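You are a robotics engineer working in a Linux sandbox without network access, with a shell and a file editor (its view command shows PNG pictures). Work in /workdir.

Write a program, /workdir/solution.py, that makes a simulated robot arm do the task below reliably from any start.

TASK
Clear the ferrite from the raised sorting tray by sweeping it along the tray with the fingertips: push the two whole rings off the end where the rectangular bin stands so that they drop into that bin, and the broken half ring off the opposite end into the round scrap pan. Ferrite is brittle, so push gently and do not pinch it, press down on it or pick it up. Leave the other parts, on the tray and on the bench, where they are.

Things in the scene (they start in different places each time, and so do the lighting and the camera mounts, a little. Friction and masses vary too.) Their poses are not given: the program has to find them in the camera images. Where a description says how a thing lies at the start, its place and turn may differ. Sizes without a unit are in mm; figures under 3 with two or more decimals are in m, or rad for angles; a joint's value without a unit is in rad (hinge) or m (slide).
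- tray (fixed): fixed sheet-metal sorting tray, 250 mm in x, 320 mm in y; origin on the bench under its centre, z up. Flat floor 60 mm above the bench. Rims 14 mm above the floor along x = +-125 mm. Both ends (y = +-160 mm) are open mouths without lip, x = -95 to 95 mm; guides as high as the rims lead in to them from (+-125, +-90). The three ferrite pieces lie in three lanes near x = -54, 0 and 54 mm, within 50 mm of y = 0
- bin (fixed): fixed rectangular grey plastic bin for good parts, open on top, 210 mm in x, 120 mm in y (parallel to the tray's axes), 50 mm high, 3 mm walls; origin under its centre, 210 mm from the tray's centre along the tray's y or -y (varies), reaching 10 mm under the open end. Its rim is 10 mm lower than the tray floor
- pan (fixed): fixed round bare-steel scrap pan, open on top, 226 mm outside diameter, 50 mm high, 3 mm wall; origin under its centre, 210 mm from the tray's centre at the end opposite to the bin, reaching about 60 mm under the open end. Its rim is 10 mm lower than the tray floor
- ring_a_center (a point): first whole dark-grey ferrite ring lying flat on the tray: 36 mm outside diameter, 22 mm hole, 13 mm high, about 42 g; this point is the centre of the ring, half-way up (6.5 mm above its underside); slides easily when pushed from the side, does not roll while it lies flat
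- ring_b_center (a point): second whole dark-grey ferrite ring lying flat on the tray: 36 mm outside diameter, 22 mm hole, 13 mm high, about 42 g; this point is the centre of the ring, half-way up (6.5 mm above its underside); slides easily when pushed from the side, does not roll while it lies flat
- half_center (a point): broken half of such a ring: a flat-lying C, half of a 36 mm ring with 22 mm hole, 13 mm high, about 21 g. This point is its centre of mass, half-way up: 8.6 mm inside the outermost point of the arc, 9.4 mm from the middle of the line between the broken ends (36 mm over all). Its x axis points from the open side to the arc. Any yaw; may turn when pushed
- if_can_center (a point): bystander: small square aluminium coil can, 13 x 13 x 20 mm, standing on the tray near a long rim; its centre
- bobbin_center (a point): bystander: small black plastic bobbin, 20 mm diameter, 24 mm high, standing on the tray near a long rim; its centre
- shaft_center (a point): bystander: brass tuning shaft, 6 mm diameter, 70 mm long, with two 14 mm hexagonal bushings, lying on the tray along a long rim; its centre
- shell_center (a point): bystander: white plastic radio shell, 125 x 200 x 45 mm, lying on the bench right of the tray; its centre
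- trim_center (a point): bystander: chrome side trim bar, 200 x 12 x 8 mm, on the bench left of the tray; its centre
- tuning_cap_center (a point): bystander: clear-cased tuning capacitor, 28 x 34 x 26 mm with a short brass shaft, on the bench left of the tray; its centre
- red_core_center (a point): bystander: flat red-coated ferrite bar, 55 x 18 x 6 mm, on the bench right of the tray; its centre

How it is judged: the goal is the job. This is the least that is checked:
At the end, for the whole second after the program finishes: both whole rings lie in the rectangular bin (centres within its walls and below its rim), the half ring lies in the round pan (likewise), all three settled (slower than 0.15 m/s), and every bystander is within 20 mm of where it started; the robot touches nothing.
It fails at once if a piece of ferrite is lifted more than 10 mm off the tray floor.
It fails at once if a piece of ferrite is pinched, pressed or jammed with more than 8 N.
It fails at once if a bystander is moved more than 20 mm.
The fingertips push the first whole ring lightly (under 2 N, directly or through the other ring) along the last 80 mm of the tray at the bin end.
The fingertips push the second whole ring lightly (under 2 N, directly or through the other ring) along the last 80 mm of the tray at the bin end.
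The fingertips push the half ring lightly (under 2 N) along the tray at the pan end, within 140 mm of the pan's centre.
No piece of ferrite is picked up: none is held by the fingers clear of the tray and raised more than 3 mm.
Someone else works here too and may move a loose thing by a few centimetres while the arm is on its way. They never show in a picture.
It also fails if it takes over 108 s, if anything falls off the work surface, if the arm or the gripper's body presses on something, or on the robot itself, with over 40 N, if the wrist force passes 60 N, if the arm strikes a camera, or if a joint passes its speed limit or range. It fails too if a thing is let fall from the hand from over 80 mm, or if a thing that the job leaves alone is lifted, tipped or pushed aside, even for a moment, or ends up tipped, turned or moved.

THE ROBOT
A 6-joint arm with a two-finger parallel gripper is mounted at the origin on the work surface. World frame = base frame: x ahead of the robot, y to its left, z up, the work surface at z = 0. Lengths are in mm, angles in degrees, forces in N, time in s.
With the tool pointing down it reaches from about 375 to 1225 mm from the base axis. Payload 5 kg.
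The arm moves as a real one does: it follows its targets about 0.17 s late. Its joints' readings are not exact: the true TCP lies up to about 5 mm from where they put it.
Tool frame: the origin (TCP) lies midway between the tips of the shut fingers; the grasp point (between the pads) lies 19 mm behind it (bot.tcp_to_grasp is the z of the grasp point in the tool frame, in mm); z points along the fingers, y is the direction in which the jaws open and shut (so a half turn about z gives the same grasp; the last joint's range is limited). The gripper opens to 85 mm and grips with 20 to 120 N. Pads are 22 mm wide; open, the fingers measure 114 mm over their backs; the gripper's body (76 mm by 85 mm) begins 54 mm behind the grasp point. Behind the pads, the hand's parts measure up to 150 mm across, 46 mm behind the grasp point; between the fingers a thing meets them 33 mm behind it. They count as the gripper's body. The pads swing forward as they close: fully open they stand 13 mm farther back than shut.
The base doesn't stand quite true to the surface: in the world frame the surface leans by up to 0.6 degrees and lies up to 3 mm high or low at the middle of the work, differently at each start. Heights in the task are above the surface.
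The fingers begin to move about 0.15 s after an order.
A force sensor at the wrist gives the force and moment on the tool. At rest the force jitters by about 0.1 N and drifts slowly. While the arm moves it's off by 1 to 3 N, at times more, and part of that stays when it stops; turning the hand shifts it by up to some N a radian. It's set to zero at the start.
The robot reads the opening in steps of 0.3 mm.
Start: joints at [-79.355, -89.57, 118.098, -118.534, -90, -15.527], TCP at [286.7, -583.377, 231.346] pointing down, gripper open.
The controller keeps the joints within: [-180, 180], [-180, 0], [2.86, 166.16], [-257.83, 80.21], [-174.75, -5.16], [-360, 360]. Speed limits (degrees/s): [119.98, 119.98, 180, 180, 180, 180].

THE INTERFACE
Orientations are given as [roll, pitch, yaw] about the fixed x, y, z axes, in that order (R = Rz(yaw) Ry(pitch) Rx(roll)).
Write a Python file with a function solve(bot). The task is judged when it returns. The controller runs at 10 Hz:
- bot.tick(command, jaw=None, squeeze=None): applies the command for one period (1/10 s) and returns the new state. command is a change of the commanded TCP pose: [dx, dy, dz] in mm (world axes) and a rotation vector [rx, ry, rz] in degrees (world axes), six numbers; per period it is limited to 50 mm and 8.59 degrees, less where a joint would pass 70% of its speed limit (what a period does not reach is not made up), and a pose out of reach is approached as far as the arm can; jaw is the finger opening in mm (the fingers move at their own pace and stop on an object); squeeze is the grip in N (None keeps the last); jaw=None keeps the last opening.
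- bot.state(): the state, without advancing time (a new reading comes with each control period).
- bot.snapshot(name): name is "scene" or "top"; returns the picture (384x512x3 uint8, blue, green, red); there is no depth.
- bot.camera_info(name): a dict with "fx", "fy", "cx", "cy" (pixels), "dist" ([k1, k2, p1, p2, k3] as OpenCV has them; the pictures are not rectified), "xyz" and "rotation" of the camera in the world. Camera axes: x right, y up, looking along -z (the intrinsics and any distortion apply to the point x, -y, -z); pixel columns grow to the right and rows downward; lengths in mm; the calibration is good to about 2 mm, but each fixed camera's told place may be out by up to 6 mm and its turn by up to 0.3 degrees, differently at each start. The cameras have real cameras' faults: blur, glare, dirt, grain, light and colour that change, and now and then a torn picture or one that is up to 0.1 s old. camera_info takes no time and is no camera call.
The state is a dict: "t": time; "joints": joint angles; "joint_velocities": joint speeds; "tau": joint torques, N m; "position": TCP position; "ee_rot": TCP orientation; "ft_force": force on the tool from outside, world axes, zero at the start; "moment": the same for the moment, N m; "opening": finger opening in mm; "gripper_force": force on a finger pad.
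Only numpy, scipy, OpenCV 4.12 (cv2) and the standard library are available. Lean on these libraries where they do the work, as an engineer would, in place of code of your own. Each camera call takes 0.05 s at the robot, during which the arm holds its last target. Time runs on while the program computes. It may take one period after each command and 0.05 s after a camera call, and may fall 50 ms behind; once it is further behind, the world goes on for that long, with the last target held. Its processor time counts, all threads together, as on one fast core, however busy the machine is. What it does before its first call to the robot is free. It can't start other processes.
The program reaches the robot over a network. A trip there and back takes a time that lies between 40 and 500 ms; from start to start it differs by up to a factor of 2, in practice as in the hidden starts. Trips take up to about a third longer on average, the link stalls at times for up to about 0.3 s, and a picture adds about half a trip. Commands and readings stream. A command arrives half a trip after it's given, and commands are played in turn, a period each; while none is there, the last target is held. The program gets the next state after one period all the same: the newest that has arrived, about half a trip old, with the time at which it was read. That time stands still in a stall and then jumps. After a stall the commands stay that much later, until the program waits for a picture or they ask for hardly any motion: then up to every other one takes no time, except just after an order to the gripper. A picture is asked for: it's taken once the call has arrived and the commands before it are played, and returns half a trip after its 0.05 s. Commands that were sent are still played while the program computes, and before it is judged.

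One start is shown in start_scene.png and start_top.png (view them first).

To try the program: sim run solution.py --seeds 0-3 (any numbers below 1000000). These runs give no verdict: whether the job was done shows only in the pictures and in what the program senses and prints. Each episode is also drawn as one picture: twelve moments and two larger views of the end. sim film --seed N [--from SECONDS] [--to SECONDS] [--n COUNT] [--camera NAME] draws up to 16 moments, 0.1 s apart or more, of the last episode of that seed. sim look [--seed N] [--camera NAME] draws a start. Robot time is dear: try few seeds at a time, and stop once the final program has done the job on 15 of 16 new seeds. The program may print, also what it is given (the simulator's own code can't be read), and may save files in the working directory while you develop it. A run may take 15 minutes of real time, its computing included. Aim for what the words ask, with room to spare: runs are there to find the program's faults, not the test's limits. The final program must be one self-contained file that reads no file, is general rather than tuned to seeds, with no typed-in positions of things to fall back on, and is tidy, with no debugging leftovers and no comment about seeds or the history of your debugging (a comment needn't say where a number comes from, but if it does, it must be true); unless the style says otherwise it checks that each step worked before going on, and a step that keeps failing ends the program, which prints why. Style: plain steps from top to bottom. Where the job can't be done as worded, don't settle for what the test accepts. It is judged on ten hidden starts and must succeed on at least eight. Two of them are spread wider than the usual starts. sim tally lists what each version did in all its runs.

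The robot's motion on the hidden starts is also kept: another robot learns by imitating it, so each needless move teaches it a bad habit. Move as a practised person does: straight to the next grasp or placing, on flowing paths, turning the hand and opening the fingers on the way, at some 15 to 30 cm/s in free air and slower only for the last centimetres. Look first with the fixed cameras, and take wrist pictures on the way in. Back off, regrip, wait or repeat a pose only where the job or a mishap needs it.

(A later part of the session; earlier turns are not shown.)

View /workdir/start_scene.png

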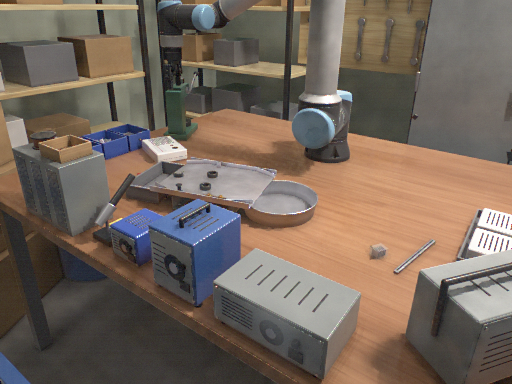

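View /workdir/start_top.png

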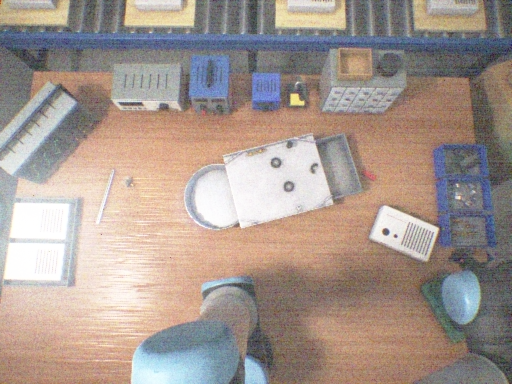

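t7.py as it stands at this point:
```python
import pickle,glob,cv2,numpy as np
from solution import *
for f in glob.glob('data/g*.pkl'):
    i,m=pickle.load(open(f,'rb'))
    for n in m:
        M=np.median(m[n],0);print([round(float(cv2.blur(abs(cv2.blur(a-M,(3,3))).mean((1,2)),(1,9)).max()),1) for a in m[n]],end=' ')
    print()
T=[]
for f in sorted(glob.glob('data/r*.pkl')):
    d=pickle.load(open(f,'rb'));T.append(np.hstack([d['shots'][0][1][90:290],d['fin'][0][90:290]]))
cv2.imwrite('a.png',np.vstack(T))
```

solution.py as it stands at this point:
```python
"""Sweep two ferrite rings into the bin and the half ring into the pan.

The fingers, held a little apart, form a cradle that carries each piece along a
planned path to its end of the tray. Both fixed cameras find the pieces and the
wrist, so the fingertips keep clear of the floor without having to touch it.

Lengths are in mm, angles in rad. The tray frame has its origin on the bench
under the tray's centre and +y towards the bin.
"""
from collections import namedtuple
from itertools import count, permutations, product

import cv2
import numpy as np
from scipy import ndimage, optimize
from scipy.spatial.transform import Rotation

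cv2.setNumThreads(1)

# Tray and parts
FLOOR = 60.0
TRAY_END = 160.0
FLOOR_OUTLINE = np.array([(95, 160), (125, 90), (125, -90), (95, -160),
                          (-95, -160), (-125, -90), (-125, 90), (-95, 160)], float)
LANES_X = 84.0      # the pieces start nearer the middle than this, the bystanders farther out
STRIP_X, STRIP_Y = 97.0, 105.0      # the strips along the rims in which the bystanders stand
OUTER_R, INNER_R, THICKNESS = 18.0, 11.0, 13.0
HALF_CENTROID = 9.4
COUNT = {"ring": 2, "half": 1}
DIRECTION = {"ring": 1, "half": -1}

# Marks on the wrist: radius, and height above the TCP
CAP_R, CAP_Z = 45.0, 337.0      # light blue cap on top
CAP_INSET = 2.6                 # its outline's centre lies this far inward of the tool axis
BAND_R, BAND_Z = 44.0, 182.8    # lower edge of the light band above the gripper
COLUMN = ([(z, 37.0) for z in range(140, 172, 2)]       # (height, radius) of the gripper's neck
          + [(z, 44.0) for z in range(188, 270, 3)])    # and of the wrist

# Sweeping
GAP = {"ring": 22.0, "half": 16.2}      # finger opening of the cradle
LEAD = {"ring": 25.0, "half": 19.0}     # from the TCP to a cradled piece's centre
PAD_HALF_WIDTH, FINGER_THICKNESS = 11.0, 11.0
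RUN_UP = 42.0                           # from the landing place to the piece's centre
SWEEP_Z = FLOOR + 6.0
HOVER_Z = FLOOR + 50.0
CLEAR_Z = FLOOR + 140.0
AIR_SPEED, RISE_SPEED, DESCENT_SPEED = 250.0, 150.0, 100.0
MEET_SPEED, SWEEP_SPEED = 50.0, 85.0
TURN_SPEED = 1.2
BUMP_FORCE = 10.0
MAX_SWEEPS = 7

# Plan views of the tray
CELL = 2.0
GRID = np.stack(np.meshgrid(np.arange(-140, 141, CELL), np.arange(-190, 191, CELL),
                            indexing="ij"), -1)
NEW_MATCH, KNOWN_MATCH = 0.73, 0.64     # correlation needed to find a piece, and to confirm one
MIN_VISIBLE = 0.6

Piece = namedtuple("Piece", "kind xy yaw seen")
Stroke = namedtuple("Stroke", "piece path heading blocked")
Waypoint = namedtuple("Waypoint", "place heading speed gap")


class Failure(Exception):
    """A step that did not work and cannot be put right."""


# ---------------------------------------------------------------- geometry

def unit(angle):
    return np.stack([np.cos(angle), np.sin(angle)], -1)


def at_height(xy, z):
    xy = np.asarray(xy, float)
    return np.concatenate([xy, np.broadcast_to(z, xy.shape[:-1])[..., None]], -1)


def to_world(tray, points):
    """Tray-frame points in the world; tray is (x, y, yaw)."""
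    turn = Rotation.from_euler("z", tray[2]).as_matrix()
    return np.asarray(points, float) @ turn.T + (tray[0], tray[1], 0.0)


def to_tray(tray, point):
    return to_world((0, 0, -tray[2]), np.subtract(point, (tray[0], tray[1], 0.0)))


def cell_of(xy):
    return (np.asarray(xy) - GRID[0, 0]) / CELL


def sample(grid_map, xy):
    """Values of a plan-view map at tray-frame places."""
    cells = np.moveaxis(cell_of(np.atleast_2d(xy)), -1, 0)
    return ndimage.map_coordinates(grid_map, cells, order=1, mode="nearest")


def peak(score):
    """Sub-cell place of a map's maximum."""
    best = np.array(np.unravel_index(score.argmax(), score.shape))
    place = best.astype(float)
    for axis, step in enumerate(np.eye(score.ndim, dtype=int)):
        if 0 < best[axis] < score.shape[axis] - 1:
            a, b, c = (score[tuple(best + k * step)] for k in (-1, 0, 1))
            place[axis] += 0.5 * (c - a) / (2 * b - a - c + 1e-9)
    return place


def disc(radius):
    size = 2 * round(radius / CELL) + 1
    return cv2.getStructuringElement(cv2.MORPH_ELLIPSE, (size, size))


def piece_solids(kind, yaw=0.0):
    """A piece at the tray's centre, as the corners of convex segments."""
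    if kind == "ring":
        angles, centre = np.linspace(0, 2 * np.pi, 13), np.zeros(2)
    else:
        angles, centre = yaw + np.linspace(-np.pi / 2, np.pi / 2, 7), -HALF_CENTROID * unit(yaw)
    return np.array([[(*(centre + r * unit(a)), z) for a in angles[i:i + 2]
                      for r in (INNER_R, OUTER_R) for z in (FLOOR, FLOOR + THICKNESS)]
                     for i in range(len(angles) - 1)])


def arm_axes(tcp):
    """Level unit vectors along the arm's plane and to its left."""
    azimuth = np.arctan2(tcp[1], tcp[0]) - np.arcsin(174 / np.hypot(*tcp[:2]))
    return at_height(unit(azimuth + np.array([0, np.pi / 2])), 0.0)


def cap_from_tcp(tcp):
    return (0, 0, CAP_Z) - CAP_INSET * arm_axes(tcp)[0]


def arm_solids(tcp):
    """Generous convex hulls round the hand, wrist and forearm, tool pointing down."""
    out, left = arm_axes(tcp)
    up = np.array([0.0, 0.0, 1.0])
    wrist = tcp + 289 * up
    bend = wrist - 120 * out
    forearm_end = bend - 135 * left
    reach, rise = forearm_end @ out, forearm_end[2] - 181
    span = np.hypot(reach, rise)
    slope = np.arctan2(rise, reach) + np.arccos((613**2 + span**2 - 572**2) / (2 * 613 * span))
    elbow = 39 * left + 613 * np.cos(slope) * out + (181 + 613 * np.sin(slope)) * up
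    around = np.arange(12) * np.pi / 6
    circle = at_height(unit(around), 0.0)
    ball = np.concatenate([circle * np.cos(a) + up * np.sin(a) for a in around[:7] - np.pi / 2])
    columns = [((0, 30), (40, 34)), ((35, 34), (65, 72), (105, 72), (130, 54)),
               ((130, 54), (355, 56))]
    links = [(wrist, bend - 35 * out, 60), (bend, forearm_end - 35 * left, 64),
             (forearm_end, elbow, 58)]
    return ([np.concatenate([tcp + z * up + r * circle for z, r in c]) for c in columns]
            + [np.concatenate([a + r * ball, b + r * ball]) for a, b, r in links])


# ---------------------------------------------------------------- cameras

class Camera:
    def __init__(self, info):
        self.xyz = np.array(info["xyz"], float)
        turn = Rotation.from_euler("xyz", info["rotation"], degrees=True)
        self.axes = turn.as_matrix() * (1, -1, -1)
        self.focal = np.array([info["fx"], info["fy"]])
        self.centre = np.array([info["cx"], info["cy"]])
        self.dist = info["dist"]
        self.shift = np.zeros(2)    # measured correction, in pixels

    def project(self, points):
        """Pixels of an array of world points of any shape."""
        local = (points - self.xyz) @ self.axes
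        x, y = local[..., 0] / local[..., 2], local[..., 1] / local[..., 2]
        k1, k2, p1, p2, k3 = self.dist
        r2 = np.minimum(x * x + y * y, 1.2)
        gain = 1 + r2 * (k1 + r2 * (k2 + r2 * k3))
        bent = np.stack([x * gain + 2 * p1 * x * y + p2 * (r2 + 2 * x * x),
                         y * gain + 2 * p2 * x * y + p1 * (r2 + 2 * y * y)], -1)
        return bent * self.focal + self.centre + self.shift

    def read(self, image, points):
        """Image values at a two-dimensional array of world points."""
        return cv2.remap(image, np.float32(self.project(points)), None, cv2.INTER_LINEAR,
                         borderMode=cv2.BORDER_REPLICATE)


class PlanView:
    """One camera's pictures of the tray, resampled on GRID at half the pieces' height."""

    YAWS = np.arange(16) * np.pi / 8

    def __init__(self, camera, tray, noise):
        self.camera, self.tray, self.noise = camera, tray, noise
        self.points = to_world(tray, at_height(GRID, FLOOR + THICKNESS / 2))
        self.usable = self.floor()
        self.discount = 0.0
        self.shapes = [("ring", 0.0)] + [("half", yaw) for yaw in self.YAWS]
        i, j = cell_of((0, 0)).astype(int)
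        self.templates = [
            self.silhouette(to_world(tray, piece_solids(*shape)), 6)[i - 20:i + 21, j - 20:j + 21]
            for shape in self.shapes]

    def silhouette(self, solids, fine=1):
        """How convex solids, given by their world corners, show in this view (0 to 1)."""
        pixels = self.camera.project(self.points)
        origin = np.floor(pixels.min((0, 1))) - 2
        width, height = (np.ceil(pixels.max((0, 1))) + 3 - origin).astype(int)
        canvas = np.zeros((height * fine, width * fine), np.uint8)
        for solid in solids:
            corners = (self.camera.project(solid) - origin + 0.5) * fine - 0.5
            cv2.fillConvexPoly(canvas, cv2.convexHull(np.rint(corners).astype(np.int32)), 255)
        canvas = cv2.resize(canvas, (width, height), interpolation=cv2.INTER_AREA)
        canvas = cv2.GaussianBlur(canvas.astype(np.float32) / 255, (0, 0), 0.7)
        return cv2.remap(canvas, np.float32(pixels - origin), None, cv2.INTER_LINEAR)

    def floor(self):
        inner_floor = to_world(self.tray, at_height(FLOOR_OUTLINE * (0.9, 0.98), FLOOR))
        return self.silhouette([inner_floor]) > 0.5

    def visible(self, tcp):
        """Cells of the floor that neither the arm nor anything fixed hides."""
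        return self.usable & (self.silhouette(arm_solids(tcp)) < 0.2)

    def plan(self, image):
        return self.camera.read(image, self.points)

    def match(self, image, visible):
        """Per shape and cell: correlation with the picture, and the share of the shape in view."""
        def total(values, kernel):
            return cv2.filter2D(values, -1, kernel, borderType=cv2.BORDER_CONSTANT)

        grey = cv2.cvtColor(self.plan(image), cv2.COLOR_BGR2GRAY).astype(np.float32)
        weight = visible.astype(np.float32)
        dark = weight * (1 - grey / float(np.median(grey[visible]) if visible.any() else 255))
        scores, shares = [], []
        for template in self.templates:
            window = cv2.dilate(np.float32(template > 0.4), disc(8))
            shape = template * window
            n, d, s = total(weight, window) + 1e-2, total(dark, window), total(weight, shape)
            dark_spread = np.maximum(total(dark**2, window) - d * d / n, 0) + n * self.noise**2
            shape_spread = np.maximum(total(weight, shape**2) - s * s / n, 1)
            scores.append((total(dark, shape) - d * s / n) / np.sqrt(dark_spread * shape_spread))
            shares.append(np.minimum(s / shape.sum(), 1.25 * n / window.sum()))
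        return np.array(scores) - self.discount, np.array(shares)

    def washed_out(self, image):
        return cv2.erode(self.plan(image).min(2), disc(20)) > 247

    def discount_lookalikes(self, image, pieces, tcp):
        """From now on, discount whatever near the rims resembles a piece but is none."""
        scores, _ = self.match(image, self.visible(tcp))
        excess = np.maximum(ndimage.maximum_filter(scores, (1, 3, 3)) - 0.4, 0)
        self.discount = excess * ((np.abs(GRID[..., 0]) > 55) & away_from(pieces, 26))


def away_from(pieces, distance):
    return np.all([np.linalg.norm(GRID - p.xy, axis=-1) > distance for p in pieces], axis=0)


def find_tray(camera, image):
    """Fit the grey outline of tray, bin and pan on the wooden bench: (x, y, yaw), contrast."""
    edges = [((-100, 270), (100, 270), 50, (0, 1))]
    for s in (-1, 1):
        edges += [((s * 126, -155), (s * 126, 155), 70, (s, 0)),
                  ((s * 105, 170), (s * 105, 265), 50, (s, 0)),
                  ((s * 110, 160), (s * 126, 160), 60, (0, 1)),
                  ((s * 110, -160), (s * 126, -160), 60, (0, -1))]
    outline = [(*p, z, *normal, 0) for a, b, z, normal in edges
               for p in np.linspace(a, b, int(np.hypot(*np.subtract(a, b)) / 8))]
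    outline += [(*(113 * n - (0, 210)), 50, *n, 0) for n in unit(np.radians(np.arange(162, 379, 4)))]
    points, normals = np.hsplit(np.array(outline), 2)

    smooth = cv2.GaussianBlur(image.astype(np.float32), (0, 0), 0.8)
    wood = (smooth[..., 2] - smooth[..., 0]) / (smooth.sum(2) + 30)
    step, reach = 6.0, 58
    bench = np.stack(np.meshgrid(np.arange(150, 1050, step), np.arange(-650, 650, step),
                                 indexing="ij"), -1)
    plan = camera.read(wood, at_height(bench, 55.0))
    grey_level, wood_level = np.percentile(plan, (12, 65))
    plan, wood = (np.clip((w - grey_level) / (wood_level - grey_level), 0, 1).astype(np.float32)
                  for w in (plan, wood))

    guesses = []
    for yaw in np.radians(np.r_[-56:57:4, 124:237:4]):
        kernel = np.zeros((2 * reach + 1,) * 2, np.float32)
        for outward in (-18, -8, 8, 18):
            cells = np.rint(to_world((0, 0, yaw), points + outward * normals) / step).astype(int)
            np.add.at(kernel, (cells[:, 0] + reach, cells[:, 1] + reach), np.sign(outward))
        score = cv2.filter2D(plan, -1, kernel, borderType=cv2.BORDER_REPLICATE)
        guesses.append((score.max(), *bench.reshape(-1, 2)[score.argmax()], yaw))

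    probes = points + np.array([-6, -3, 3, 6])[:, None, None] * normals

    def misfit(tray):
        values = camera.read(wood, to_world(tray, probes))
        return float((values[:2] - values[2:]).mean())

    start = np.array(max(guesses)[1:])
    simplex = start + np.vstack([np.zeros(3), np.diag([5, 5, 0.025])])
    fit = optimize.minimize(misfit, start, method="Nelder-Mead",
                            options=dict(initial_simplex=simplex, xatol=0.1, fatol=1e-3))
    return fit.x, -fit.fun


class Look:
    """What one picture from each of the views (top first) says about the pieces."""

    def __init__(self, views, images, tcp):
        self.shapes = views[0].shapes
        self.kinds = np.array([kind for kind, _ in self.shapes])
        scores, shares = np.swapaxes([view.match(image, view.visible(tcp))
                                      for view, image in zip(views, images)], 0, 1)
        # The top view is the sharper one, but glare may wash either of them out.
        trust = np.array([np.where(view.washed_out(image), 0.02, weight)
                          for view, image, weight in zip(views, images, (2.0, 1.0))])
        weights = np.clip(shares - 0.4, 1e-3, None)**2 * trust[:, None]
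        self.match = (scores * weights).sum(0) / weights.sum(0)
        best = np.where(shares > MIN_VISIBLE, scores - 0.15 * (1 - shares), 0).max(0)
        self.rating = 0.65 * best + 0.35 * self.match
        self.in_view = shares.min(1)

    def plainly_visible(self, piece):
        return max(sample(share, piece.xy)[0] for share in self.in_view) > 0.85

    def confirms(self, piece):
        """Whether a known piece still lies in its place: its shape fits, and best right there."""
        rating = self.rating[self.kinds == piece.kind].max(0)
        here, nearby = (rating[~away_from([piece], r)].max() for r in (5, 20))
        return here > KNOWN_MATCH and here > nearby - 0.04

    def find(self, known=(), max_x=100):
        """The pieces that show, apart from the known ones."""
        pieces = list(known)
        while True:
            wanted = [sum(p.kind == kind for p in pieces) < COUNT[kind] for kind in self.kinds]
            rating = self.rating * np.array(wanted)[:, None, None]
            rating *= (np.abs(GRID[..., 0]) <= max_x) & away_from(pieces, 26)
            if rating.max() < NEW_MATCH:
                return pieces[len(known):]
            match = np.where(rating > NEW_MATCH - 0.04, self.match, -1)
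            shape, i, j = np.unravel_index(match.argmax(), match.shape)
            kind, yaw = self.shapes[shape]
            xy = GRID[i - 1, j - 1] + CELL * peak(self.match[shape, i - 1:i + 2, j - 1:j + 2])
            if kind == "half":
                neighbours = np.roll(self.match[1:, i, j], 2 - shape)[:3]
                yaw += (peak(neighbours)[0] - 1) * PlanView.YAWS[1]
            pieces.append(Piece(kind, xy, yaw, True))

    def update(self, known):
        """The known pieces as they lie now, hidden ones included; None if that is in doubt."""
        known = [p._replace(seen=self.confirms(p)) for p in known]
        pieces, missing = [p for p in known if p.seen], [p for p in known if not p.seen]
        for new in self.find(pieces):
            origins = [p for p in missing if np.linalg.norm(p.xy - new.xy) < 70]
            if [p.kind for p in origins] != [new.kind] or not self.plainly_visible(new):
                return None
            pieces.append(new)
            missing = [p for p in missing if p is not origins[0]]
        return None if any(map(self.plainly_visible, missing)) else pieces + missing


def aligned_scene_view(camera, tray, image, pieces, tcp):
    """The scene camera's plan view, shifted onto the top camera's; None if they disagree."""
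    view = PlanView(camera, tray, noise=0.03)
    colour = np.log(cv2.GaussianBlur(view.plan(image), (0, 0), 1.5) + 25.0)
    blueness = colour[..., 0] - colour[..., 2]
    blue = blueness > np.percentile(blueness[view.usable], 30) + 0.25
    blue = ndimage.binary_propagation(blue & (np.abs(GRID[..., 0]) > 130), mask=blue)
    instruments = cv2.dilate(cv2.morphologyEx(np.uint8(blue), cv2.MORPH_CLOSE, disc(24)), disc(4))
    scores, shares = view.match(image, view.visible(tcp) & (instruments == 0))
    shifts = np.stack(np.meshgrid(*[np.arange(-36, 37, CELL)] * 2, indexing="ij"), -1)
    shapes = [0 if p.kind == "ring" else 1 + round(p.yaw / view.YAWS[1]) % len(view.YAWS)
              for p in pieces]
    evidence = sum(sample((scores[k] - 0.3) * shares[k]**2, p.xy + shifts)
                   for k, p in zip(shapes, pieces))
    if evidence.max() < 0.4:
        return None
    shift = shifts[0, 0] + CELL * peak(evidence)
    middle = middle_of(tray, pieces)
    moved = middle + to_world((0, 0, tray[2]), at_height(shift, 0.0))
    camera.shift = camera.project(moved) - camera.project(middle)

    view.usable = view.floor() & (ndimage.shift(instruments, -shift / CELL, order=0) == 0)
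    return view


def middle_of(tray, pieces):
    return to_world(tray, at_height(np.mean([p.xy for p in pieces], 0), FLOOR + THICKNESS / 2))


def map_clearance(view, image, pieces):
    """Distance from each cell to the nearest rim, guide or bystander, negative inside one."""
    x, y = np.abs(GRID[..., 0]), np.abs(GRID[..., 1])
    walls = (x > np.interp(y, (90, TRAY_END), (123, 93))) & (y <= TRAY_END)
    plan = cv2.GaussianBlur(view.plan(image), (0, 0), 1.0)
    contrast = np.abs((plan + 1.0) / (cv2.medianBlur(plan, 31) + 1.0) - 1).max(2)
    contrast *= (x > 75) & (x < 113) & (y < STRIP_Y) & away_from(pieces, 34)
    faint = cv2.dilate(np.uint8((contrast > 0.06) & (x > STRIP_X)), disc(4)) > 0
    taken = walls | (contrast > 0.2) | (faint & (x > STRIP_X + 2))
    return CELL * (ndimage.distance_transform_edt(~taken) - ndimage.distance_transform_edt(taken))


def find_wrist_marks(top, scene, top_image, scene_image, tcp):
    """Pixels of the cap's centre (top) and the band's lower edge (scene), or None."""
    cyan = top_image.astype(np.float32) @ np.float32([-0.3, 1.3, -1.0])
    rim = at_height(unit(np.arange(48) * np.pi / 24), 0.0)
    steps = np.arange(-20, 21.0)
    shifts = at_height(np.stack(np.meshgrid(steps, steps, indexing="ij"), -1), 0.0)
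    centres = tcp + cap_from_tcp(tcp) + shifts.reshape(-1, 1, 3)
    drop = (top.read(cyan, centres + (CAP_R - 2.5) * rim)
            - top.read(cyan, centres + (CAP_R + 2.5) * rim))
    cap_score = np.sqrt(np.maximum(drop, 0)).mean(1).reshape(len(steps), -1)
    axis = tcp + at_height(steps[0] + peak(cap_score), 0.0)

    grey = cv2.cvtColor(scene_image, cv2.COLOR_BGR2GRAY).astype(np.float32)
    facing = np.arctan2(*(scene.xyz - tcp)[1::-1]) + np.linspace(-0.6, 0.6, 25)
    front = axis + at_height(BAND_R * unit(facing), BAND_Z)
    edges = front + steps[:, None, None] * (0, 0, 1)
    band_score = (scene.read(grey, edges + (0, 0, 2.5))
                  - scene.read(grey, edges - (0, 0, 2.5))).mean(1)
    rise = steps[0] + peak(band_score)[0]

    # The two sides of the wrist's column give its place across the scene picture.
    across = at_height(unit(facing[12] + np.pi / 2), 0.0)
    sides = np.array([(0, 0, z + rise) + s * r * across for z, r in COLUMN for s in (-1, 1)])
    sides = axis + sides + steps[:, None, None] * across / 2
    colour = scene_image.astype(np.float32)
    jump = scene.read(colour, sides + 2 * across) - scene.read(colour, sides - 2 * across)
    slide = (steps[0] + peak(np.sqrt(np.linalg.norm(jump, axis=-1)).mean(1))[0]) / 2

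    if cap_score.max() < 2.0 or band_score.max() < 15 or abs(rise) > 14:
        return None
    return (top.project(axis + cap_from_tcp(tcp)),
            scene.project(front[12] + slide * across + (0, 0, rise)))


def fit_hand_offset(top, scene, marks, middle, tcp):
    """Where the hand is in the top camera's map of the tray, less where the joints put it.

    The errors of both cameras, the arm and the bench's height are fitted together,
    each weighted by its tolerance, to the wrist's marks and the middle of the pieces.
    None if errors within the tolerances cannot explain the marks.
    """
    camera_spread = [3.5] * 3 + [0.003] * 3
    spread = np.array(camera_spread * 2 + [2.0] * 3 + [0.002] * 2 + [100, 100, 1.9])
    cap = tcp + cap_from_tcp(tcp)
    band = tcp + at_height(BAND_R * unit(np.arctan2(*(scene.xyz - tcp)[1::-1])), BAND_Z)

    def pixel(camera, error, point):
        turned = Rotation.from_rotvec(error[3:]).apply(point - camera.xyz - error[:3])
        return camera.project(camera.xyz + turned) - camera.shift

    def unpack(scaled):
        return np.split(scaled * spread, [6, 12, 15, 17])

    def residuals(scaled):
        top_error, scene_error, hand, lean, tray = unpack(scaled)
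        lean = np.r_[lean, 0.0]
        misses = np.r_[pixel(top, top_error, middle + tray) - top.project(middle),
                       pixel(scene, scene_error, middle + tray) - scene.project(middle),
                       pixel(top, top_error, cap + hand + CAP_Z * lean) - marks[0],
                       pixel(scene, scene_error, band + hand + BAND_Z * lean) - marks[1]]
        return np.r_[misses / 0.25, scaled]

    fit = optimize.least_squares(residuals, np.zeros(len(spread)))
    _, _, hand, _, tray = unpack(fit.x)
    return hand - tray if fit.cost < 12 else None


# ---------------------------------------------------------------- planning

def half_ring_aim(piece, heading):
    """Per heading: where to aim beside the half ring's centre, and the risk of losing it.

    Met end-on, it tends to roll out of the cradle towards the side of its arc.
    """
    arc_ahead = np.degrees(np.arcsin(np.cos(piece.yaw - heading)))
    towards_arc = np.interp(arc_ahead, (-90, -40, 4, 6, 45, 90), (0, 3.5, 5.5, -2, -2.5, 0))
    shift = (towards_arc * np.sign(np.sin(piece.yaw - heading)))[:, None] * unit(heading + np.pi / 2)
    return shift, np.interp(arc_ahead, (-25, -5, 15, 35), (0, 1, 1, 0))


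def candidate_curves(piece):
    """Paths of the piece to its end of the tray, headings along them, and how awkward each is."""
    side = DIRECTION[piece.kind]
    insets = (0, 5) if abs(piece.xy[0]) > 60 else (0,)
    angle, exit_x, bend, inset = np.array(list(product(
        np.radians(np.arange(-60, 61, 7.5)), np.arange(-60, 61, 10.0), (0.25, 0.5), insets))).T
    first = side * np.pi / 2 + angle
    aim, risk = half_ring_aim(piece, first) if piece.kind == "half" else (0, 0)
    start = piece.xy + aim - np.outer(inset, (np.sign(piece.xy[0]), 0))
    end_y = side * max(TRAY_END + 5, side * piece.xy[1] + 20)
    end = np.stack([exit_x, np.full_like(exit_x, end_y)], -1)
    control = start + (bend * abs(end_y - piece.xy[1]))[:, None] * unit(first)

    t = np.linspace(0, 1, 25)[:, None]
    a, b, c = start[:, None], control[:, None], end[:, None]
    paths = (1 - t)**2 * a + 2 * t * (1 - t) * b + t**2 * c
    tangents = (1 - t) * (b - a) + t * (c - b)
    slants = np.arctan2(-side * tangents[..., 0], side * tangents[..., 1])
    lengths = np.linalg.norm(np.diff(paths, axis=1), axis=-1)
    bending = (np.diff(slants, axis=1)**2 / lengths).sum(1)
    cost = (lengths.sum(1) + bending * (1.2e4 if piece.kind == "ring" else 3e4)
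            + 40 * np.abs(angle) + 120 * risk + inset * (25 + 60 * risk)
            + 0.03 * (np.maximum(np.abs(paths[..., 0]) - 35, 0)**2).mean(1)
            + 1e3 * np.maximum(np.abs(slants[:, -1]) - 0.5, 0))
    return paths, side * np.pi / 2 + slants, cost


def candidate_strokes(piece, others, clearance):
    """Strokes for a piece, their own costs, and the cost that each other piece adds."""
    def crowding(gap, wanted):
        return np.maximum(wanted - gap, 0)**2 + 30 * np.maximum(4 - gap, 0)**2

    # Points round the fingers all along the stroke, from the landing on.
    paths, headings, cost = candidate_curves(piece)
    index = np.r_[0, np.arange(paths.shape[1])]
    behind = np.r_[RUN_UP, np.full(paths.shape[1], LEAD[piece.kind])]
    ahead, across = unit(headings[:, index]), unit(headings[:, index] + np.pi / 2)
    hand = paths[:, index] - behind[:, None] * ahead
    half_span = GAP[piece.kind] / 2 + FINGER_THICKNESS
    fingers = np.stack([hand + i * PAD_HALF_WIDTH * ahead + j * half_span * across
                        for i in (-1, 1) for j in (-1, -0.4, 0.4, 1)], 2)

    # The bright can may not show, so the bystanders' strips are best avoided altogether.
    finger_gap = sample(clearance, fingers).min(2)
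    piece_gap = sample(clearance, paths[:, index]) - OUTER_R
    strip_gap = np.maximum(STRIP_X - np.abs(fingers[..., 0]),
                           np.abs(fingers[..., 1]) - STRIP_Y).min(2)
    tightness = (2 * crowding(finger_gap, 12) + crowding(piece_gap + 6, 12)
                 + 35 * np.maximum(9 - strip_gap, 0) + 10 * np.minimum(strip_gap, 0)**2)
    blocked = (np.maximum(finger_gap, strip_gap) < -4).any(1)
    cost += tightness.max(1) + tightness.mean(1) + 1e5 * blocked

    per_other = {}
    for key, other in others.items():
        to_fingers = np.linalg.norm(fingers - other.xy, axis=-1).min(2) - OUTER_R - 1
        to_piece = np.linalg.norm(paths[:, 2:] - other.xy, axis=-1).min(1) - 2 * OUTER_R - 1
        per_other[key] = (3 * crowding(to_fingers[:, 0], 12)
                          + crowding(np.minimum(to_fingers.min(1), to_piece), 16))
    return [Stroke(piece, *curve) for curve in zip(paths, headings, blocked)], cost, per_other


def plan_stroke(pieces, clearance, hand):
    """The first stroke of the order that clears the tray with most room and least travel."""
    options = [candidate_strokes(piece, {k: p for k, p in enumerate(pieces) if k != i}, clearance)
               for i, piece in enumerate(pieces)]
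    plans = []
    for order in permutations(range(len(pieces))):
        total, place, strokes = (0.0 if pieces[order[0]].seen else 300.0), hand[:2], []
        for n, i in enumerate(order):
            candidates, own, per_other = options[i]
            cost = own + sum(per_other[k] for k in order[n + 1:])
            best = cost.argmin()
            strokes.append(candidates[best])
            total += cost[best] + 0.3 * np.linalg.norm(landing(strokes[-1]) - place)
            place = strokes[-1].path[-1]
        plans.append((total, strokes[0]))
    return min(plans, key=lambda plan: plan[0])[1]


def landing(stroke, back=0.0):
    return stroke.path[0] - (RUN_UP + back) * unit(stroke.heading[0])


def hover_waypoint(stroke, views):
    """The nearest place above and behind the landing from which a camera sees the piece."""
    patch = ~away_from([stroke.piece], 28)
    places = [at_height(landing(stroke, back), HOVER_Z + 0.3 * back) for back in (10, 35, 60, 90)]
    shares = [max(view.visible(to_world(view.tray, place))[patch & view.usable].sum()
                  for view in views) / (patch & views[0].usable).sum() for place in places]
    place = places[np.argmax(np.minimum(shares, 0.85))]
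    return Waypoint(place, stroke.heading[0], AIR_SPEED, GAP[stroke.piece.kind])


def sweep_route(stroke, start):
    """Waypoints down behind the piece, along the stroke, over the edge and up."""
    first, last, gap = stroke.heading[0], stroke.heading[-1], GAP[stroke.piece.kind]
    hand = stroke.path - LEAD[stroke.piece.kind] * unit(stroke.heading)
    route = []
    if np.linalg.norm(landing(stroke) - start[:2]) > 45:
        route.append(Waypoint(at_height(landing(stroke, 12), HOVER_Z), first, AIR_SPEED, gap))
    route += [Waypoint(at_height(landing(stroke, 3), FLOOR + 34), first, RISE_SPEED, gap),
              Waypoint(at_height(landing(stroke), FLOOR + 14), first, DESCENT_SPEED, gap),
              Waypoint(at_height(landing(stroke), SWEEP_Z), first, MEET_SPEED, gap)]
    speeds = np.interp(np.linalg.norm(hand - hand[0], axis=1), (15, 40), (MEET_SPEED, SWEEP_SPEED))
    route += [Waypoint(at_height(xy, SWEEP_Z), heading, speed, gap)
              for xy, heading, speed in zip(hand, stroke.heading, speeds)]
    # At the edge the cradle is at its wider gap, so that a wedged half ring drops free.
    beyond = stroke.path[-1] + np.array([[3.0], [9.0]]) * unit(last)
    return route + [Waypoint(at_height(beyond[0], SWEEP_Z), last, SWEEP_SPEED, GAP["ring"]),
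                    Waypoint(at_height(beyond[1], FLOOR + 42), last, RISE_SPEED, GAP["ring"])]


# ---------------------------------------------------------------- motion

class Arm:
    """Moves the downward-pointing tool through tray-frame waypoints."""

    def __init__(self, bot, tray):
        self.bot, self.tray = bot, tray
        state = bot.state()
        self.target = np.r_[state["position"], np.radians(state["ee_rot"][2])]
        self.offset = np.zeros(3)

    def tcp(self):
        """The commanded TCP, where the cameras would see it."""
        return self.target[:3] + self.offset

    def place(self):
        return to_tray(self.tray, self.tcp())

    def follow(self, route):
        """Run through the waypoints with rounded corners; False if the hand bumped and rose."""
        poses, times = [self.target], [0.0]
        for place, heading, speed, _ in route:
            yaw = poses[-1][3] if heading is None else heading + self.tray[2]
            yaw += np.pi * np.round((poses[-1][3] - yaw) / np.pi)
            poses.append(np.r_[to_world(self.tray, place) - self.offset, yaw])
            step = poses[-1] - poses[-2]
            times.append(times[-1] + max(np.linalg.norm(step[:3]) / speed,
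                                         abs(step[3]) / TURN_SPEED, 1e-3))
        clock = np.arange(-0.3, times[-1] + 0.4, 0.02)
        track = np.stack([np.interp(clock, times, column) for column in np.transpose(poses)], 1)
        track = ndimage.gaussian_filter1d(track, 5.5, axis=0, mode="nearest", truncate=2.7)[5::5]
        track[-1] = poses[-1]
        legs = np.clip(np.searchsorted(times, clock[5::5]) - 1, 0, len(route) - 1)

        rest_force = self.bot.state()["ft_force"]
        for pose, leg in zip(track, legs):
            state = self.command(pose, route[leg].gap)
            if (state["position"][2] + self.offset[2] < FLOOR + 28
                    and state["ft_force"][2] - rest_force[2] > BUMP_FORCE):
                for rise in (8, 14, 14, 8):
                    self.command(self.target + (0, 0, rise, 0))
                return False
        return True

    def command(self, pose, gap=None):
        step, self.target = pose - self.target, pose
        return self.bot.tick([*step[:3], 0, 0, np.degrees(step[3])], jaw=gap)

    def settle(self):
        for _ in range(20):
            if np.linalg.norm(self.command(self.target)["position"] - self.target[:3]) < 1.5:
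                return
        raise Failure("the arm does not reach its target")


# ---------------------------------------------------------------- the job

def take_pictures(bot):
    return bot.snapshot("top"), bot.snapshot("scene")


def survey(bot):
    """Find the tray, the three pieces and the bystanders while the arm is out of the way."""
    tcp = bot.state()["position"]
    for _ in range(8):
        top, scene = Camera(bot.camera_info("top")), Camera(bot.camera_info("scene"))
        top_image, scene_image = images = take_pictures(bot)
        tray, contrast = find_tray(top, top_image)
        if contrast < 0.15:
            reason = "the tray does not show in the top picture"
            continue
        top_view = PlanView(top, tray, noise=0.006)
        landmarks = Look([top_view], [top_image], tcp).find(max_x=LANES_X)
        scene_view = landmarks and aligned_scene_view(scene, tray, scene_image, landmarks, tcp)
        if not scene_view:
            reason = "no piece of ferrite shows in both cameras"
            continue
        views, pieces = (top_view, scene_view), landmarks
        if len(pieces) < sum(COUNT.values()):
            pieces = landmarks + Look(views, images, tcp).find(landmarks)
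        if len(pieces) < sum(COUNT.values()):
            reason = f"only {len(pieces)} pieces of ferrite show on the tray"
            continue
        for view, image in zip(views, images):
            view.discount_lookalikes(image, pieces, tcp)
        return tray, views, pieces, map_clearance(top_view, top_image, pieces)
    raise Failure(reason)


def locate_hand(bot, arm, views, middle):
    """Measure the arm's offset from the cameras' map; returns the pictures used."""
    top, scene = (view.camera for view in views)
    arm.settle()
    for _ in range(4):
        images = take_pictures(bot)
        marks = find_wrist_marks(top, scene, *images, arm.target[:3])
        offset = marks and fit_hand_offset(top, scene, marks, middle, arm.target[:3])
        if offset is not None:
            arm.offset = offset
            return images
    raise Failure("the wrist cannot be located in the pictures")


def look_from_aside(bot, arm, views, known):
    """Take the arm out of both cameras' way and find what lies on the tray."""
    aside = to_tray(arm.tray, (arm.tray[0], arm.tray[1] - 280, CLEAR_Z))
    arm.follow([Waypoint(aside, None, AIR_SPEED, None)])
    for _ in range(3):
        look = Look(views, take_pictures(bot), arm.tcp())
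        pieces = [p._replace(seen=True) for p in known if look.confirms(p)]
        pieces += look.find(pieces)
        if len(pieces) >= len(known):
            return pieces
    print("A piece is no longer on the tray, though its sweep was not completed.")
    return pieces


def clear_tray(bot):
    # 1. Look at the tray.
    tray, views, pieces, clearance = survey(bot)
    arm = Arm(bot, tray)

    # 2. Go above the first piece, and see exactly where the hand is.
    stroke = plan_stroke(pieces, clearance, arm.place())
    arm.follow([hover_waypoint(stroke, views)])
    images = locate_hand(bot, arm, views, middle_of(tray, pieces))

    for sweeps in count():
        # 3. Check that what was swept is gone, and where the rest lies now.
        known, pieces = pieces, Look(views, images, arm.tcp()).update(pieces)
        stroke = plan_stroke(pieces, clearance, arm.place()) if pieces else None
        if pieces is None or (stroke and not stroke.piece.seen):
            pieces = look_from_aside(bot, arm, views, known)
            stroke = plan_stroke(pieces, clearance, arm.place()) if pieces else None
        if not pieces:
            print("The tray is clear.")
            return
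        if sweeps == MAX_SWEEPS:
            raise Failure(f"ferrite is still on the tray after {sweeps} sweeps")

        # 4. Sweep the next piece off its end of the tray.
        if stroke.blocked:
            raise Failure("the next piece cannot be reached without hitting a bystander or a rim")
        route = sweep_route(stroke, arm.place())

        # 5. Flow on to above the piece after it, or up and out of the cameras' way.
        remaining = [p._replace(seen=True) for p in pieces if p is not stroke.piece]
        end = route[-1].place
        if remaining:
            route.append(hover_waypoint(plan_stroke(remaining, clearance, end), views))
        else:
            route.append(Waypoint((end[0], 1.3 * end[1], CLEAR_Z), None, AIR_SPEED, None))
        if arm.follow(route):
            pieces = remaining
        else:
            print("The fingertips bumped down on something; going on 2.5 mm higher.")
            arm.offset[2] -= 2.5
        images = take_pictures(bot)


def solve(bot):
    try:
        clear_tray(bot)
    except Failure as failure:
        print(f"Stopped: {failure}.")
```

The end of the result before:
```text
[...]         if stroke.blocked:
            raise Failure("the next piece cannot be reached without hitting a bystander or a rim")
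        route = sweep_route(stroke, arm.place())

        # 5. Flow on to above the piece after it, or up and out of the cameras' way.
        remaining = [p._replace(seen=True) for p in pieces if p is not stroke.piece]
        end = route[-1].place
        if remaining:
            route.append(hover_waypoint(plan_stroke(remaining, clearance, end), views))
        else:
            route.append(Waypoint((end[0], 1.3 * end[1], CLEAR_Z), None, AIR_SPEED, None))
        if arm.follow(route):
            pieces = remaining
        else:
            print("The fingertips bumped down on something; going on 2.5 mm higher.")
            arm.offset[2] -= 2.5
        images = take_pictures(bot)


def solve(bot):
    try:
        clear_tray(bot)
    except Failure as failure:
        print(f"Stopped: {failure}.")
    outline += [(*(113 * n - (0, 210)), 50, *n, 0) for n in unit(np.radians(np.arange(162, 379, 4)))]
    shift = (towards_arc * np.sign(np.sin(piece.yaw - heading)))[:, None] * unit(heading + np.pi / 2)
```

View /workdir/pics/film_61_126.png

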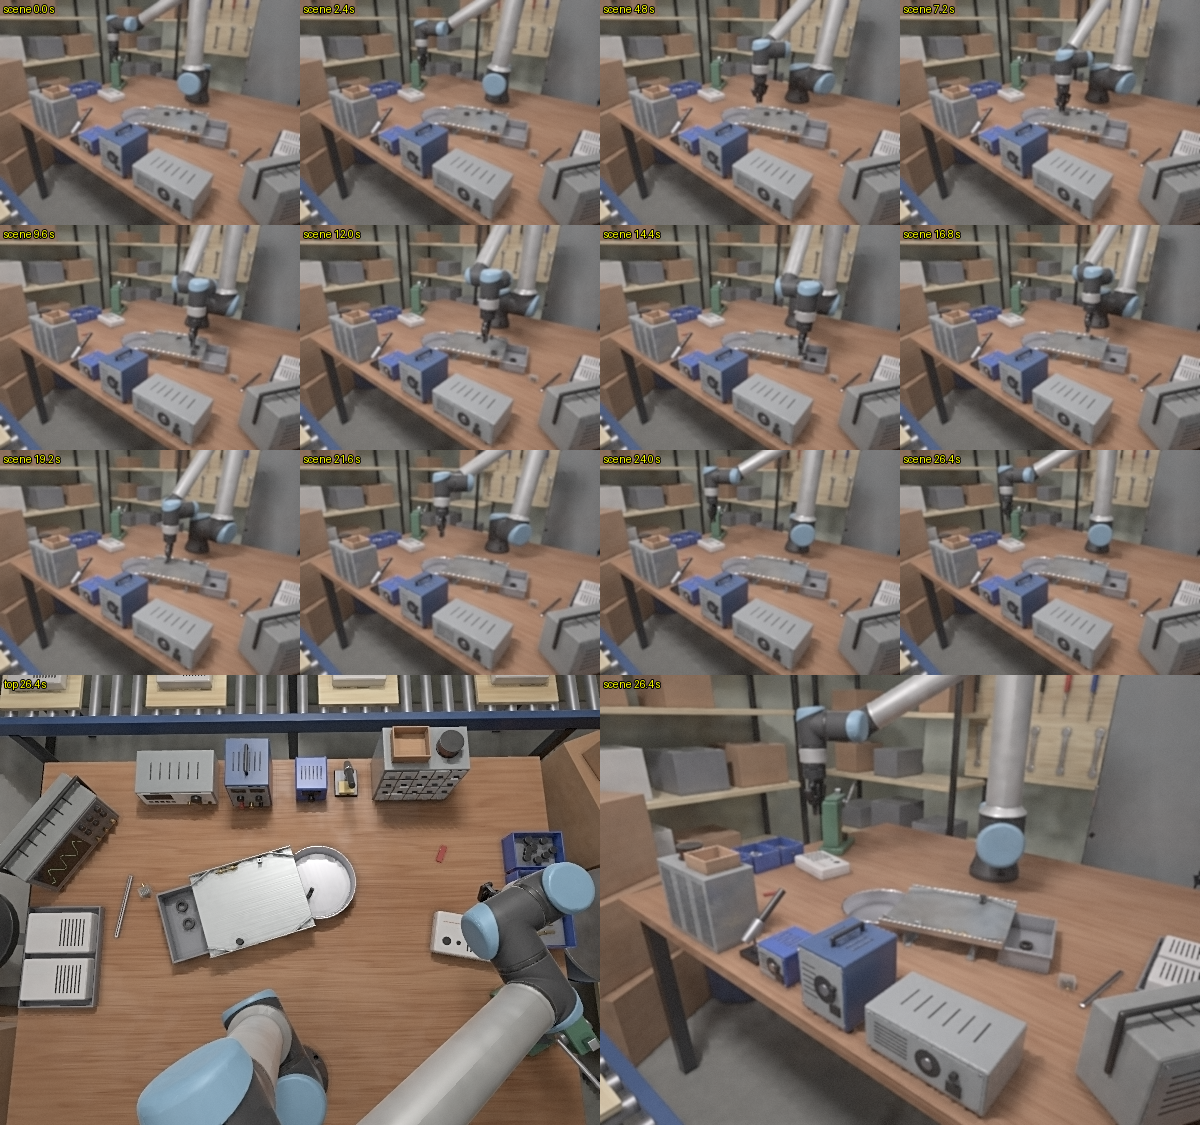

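```bash
cd /workdir; python3 - <<'E'
s=open('solution.py').read()
def rep(a,b):
    global s
    assert a in s,a
    s=s.replace(a,b)
rep('''    outline += [(*(113 * n - (0, 210)), 50, *n, 0) for n in unit(np.radians(np.arange(162, 379, 4)))]
''','''    pan_normals = unit(np.radians(np.arange(162, 379, 4)))
    outline += [(*(113 * normal - (0, 210)), 50, *normal, 0) for normal in pan_normals]
''')
rep('''    shift = (towards_arc * np.sign(np.sin(piece.yaw - heading)))[:, None] * unit(heading + np.pi / 2)
''','''    leftward = towards_arc * np.sign(np.sin(piece.yaw - heading))
    shift = leftward[:, None] * unit(heading + np.pi / 2)
''')
rep("LANES_X = 84.0      # the pieces start nearer the middle than this, the bystanders farther out","LANES_X = 90.0                      # the pieces start nearer the middle than this")
rep('''def away_from(pieces, distance):
    return np.all([np.linalg.norm(GRID - p.xy, axis=-1) > distance for p in pieces], axis=0)


''','')
rep("def peak(score)",'''def away_from(pieces, distance):
    """Cells farther than this from every one of the pieces."""
    return np.all([np.linalg.norm(GRID - p.xy, axis=-1) > distance for p in pieces], axis=0)


def peak(score)''')
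rep("    for _ in range(4):\n        images","    for _ in range(8):\n        images")
rep("TURN_SPEED = 1.2\nBUMP_FORCE = 10.0","TURN_SPEED = 1.2                        # rad/s; the other speeds are in mm/s\nBUMP_FORCE = 10.0                       # N, upward on the fingertips")
rep('''Piece = namedtuple''','''# A half ring's yaw points to its arc; "seen" is False while the arm hides a piece.
Piece = namedtuple''')
rep('''Stroke = namedtuple''','''# The path of a piece's centre and the direction of the push along it.
Stroke = namedtuple''')
rep('''Waypoint = namedtuple''','''# Speed and gap hold on the way to the place; None keeps the heading or gap as it is.
Waypoint = namedtuple''')
open('solution.py','w').write(s)
d=s.replace("    if cap_score.max() <","    print('cap %.1f band %.0f rise %.1f'%(cap_score.max(),band_score.max(),rise),end=' ')\n    if cap_score.max() <").replace("    return hand - tray if","    print('cost %.1f'%fit.cost,(hand-tray).round(1))\n    return hand - tray if")
d+='''
import pickle,glob
exec(open('cal.py').read().split('D=[]')[0].replace('from solution import *',''))
for f in sorted(glob.glob('data/r*.pkl')):
    d=pickle.load(open(f,'rb'));tray,(tv,sv),P,cl=survey(B(d['info'],dict(top=d['shots'][0][1],scene=d['shots'][1][1])));im,p=d['cal'][0]
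    print(f,end=' ');fit_hand_offset(tv.camera,sv.camera,find_wrist_marks(tv.camera,sv.camera,*im,p),middle_of(tray,P),p)
'''
open('t14.py','w').write(d)
E
python3 t14.py; python3 t8.py | grep -c FAIL; sed -n 335,465p solution.py
```

```text
data/r293330.pkl cap 4.6 band 95 rise 0.3 cost 0.4 [ 0.3 -3.7 -0.1]
data/r298945.pkl cap 4.5 band 119 rise 5.6 cost 3.3 [0.2 2.8 4.9]
data/r304358.pkl cap 4.3 band 63 rise 2.8 cost 1.6 [-4.8 -2.7  2.2]
data/r304765.pkl cap 3.7 band 102 rise 2.5 cost 2.3 [-3.9 -4.7  1.7]
data/r309424.pkl cap 4.5 band 69 rise 1.1 cost 2.6 [ 0.1 -7.8  0.2]
data/r310368.pkl cap 5.0 band 61 rise -0.6 cost 1.6 [-3.  -4.7 -1.5]
data/r311544.pkl cap 4.3 band 71 rise 2.5 cost 1.7 [6.1 0.6 2.5]
data/r312321.pkl cap 5.3 band 112 rise 3.3 cost 1.3 [-0.2 -2.7  2.4]
data/r312474.pkl cap 4.9 band 71 rise -1.1 cost 2.5 [  0.5 -10.4  -1.5]
data/r313803.pkl cap 5.3 band 60 rise -2.3 cost 0.6 [ 0.3 -1.  -1.7]
data/r314520.pkl cap 4.3 band 148 rise 4.0 cost 1.9 [ 3.3 -3.3  3.5]
data/r314718.pkl cap 3.7 band 164 rise -0.2 cost 0.2 [1.2 1.2 0.2]
data/r315367.pkl cap 4.7 band 60 rise 3.3 cost 0.9 [2.  0.4 2.7]
data/r319652.pkl cap 3.6 band 124 rise 5.2 cost 2.6 [ 3.8 -5.1  4.1]
data/r327713.pkl cap 4.7 band 134 rise 1.5 cost 1.5 [0.2 2.4 1.6]
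data/r328942.pkl cap 5.3 band 64 rise -2.2 cost 1.8 [-1.3  0.4 -1.9]
data/r337362.pkl cap 3.1 band 80 rise -1.6 cost 0.2 [-1.1  2.2 -1.2]
data/r338309.pkl cap 5.2 band 79 rise 1.5 cost 2.3 [ 1.9 -5.4  1.4]
data/r343530.pkl cap 4.4 band 99 rise 0.3 cost 1.2 [6.7 2.4 1. ]
data/r347284.pkl cap 4.6 band 58 rise 0.3 cost 0.5 [ 0.8 -4.   0.2]
data/r347883.pkl cap 5.0 band 79 rise 0.3 cost 1.1 [ 0.2 -2.9  0. ]
0
        return here > KNOWN_MATCH and here > nearby - 0.04

    def find(self, known=(), max_x=100):
        """The pieces that show, apart from the known ones."""
        pieces = list(known)
        while True:
            wanted = [sum(p.kind == kind for p in pieces) < COUNT[kind] for kind in self.kinds]
            rating = self.rating * np.array(wanted)[:, None, None]
            rating *= (np.abs(GRID[..., 0]) <= max_x) & away_from(pieces, 26)
            if rating.max() < NEW_MATCH:
                return pieces[len(known):]
            match = np.where(rating > NEW_MATCH - 0.04, self.match, -1)
            shape, i, j = np.unravel_index(match.argmax(), match.shape)
            kind, yaw = self.shapes[shape]
            xy = GRID[i - 1, j - 1] + CELL * peak(self.match[shape, i - 1:i + 2, j - 1:j + 2])
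            if kind == "half":
                neighbours = np.roll(self.match[1:, i, j], 2 - shape)[:3]
                yaw += (peak(neighbours)[0] - 1) * PlanView.YAWS[1]
            pieces.append(Piece(kind, xy, yaw, True))

    def update(self, known):
        """The known pieces as they lie now, hidden ones included; None if that is in doubt."""
        known = [p._replace(seen=self.confirms(p)) for p in known]
        pieces, missing = [p for p in known if p.seen], [p for p in known if not p.seen]
        for new in self.find(pieces):
            origins = [p for p in missing if np.linalg.norm(p.xy - new.xy) < 70]
            if [p.kind for p in origins] != [new.kind] or not self.plainly_visible(new):
                return None
            pieces.append(new)
            missing = [p for p in missing if p is not origins[0]]
        return None if any(map(self.plainly_visible, missing)) else pieces + missing


def aligned_scene_view(camera, tray, image, pieces, tcp):
    """The scene camera's plan view, shifted onto the top camera's; None if they disagree."""
    view = PlanView(camera, tray, noise=0.03)
    colour = np.log(cv2.GaussianBlur(view.plan(image), (0, 0), 1.5) + 25.0)
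    blueness = colour[..., 0] - colour[..., 2]
    blue = blueness > np.percentile(blueness[view.usable], 30) + 0.25
    blue = ndimage.binary_propagation(blue & (np.abs(GRID[..., 0]) > 130), mask=blue)
    instruments = cv2.dilate(cv2.morphologyEx(np.uint8(blue), cv2.MORPH_CLOSE, disc(24)), disc(4))
    scores, shares = view.match(image, view.visible(tcp) & (instruments == 0))
    shifts = np.stack(np.meshgrid(*[np.arange(-36, 37, CELL)] * 2, indexing="ij"), -1)
    shapes = [0 if p.kind == "ring" else 1 + round(p.yaw / view.YAWS[1]) % len(view.YAWS)
              for p in pieces]
    evidence = sum(sample((scores[k] - 0.3) * shares[k]**2, p.xy + shifts)
                   for k, p in zip(shapes, pieces))
    if evidence.max() < 0.4:
        return None
    shift = shifts[0, 0] + CELL * peak(evidence)
    middle = middle_of(tray, pieces)
    moved = middle + to_world((0, 0, tray[2]), at_height(shift, 0.0))
    camera.shift = camera.project(moved) - camera.project(middle)

    view.usable = view.floor() & (ndimage.shift(instruments, -shift / CELL, order=0) == 0)
    return view


def middle_of(tray, pieces):
    return to_world(tray, at_height(np.mean([p.xy for p in pieces], 0), FLOOR + THICKNESS / 2))


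def map_clearance(view, image, pieces):
    """Distance from each cell to the nearest rim, guide or bystander, negative inside one."""
    x, y = np.abs(GRID[..., 0]), np.abs(GRID[..., 1])
    walls = (x > np.interp(y, (90, TRAY_END), (123, 93))) & (y <= TRAY_END)
    plan = cv2.GaussianBlur(view.plan(image), (0, 0), 1.0)
    contrast = np.abs((plan + 1.0) / (cv2.medianBlur(plan, 31) + 1.0) - 1).max(2)
    contrast *= (x > 75) & (x < 113) & (y < STRIP_Y) & away_from(pieces, 34)
    faint = cv2.dilate(np.uint8((contrast > 0.06) & (x > STRIP_X)), disc(4)) > 0
    taken = walls | (contrast > 0.2) | (faint & (x > STRIP_X + 2))
    return CELL * (ndimage.distance_transform_edt(~taken) - ndimage.distance_transform_edt(taken))


def find_wrist_marks(top, scene, top_image, scene_image, tcp):
    """Pixels of the cap's centre (top) and the band's lower edge (scene), or None."""
    cyan = top_image.astype(np.float32) @ np.float32([-0.3, 1.3, -1.0])
    rim = at_height(unit(np.arange(48) * np.pi / 24), 0.0)
    steps = np.arange(-20, 21.0)
    shifts = at_height(np.stack(np.meshgrid(steps, steps, indexing="ij"), -1), 0.0)
    centres = tcp + cap_from_tcp(tcp) + shifts.reshape(-1, 1, 3)
    drop = (top.read(cyan, centres + (CAP_R - 2.5) * rim)
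            - top.read(cyan, centres + (CAP_R + 2.5) * rim))
    cap_score = np.sqrt(np.maximum(drop, 0)).mean(1).reshape(len(steps), -1)
    axis = tcp + at_height(steps[0] + peak(cap_score), 0.0)

    grey = cv2.cvtColor(scene_image, cv2.COLOR_BGR2GRAY).astype(np.float32)
    facing = np.arctan2(*(scene.xyz - tcp)[1::-1]) + np.linspace(-0.6, 0.6, 25)
    front = axis + at_height(BAND_R * unit(facing), BAND_Z)
    edges = front + steps[:, None, None] * (0, 0, 1)
    band_score = (scene.read(grey, edges + (0, 0, 2.5))
                  - scene.read(grey, edges - (0, 0, 2.5))).mean(1)
    rise = steps[0] + peak(band_score)[0]

    # The two sides of the wrist's column give its place across the scene picture.
    across = at_height(unit(facing[12] + np.pi / 2), 0.0)
    sides = np.array([(0, 0, z + rise) + s * r * across for z, r in COLUMN for s in (-1, 1)])
    sides = axis + sides + steps[:, None, None] * across / 2
    colour = scene_image.astype(np.float32)
    jump = scene.read(colour, sides + 2 * across) - scene.read(colour, sides - 2 * across)
    slide = (steps[0] + peak(np.sqrt(np.linalg.norm(jump, axis=-1)).mean(1))[0]) / 2

    if cap_score.max() < 2.0 or band_score.max() < 15 or abs(rise) > 14:
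        return None
    return (top.project(axis + cap_from_tcp(tcp)),
            scene.project(front[12] + slide * across + (0, 0, rise)))


def fit_hand_offset(top, scene, marks, middle, tcp):
    """Where the hand is in the top camera's map of the tray, less where the joints put it.

    The errors of both cameras, the arm and the bench's height are fitted together,
    each weighted by its tolerance, to the wrist's marks and the middle of the pieces.
    None if errors within the tolerances cannot explain the marks.
    """
    camera_spread = [3.5] * 3 + [0.003] * 3
    spread = np.array(camera_spread * 2 + [2.0] * 3 + [0.002] * 2 + [100, 100, 1.9])
    cap = tcp + cap_from_tcp(tcp)
    band = tcp + at_height(BAND_R * unit(np.arctan2(*(scene.xyz - tcp)[1::-1])), BAND_Z)

    def pixel(camera, error, point):
        turned = Rotation.from_rotvec(error[3:]).apply(point - camera.xyz - error[:3])
        return camera.project(camera.xyz + turned) - camera.shift

    def unpack(scaled):
        return np.split(scaled * spread, [6, 12, 15, 17])

    def residuals(scaled):
        top_error, scene_error, hand, lean, tray = unpack(scaled)
        lean = np.r_[lean, 0.0]
        misses = np.r_[pixel(top, top_error, middle + tray) - top.project(middle),
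```

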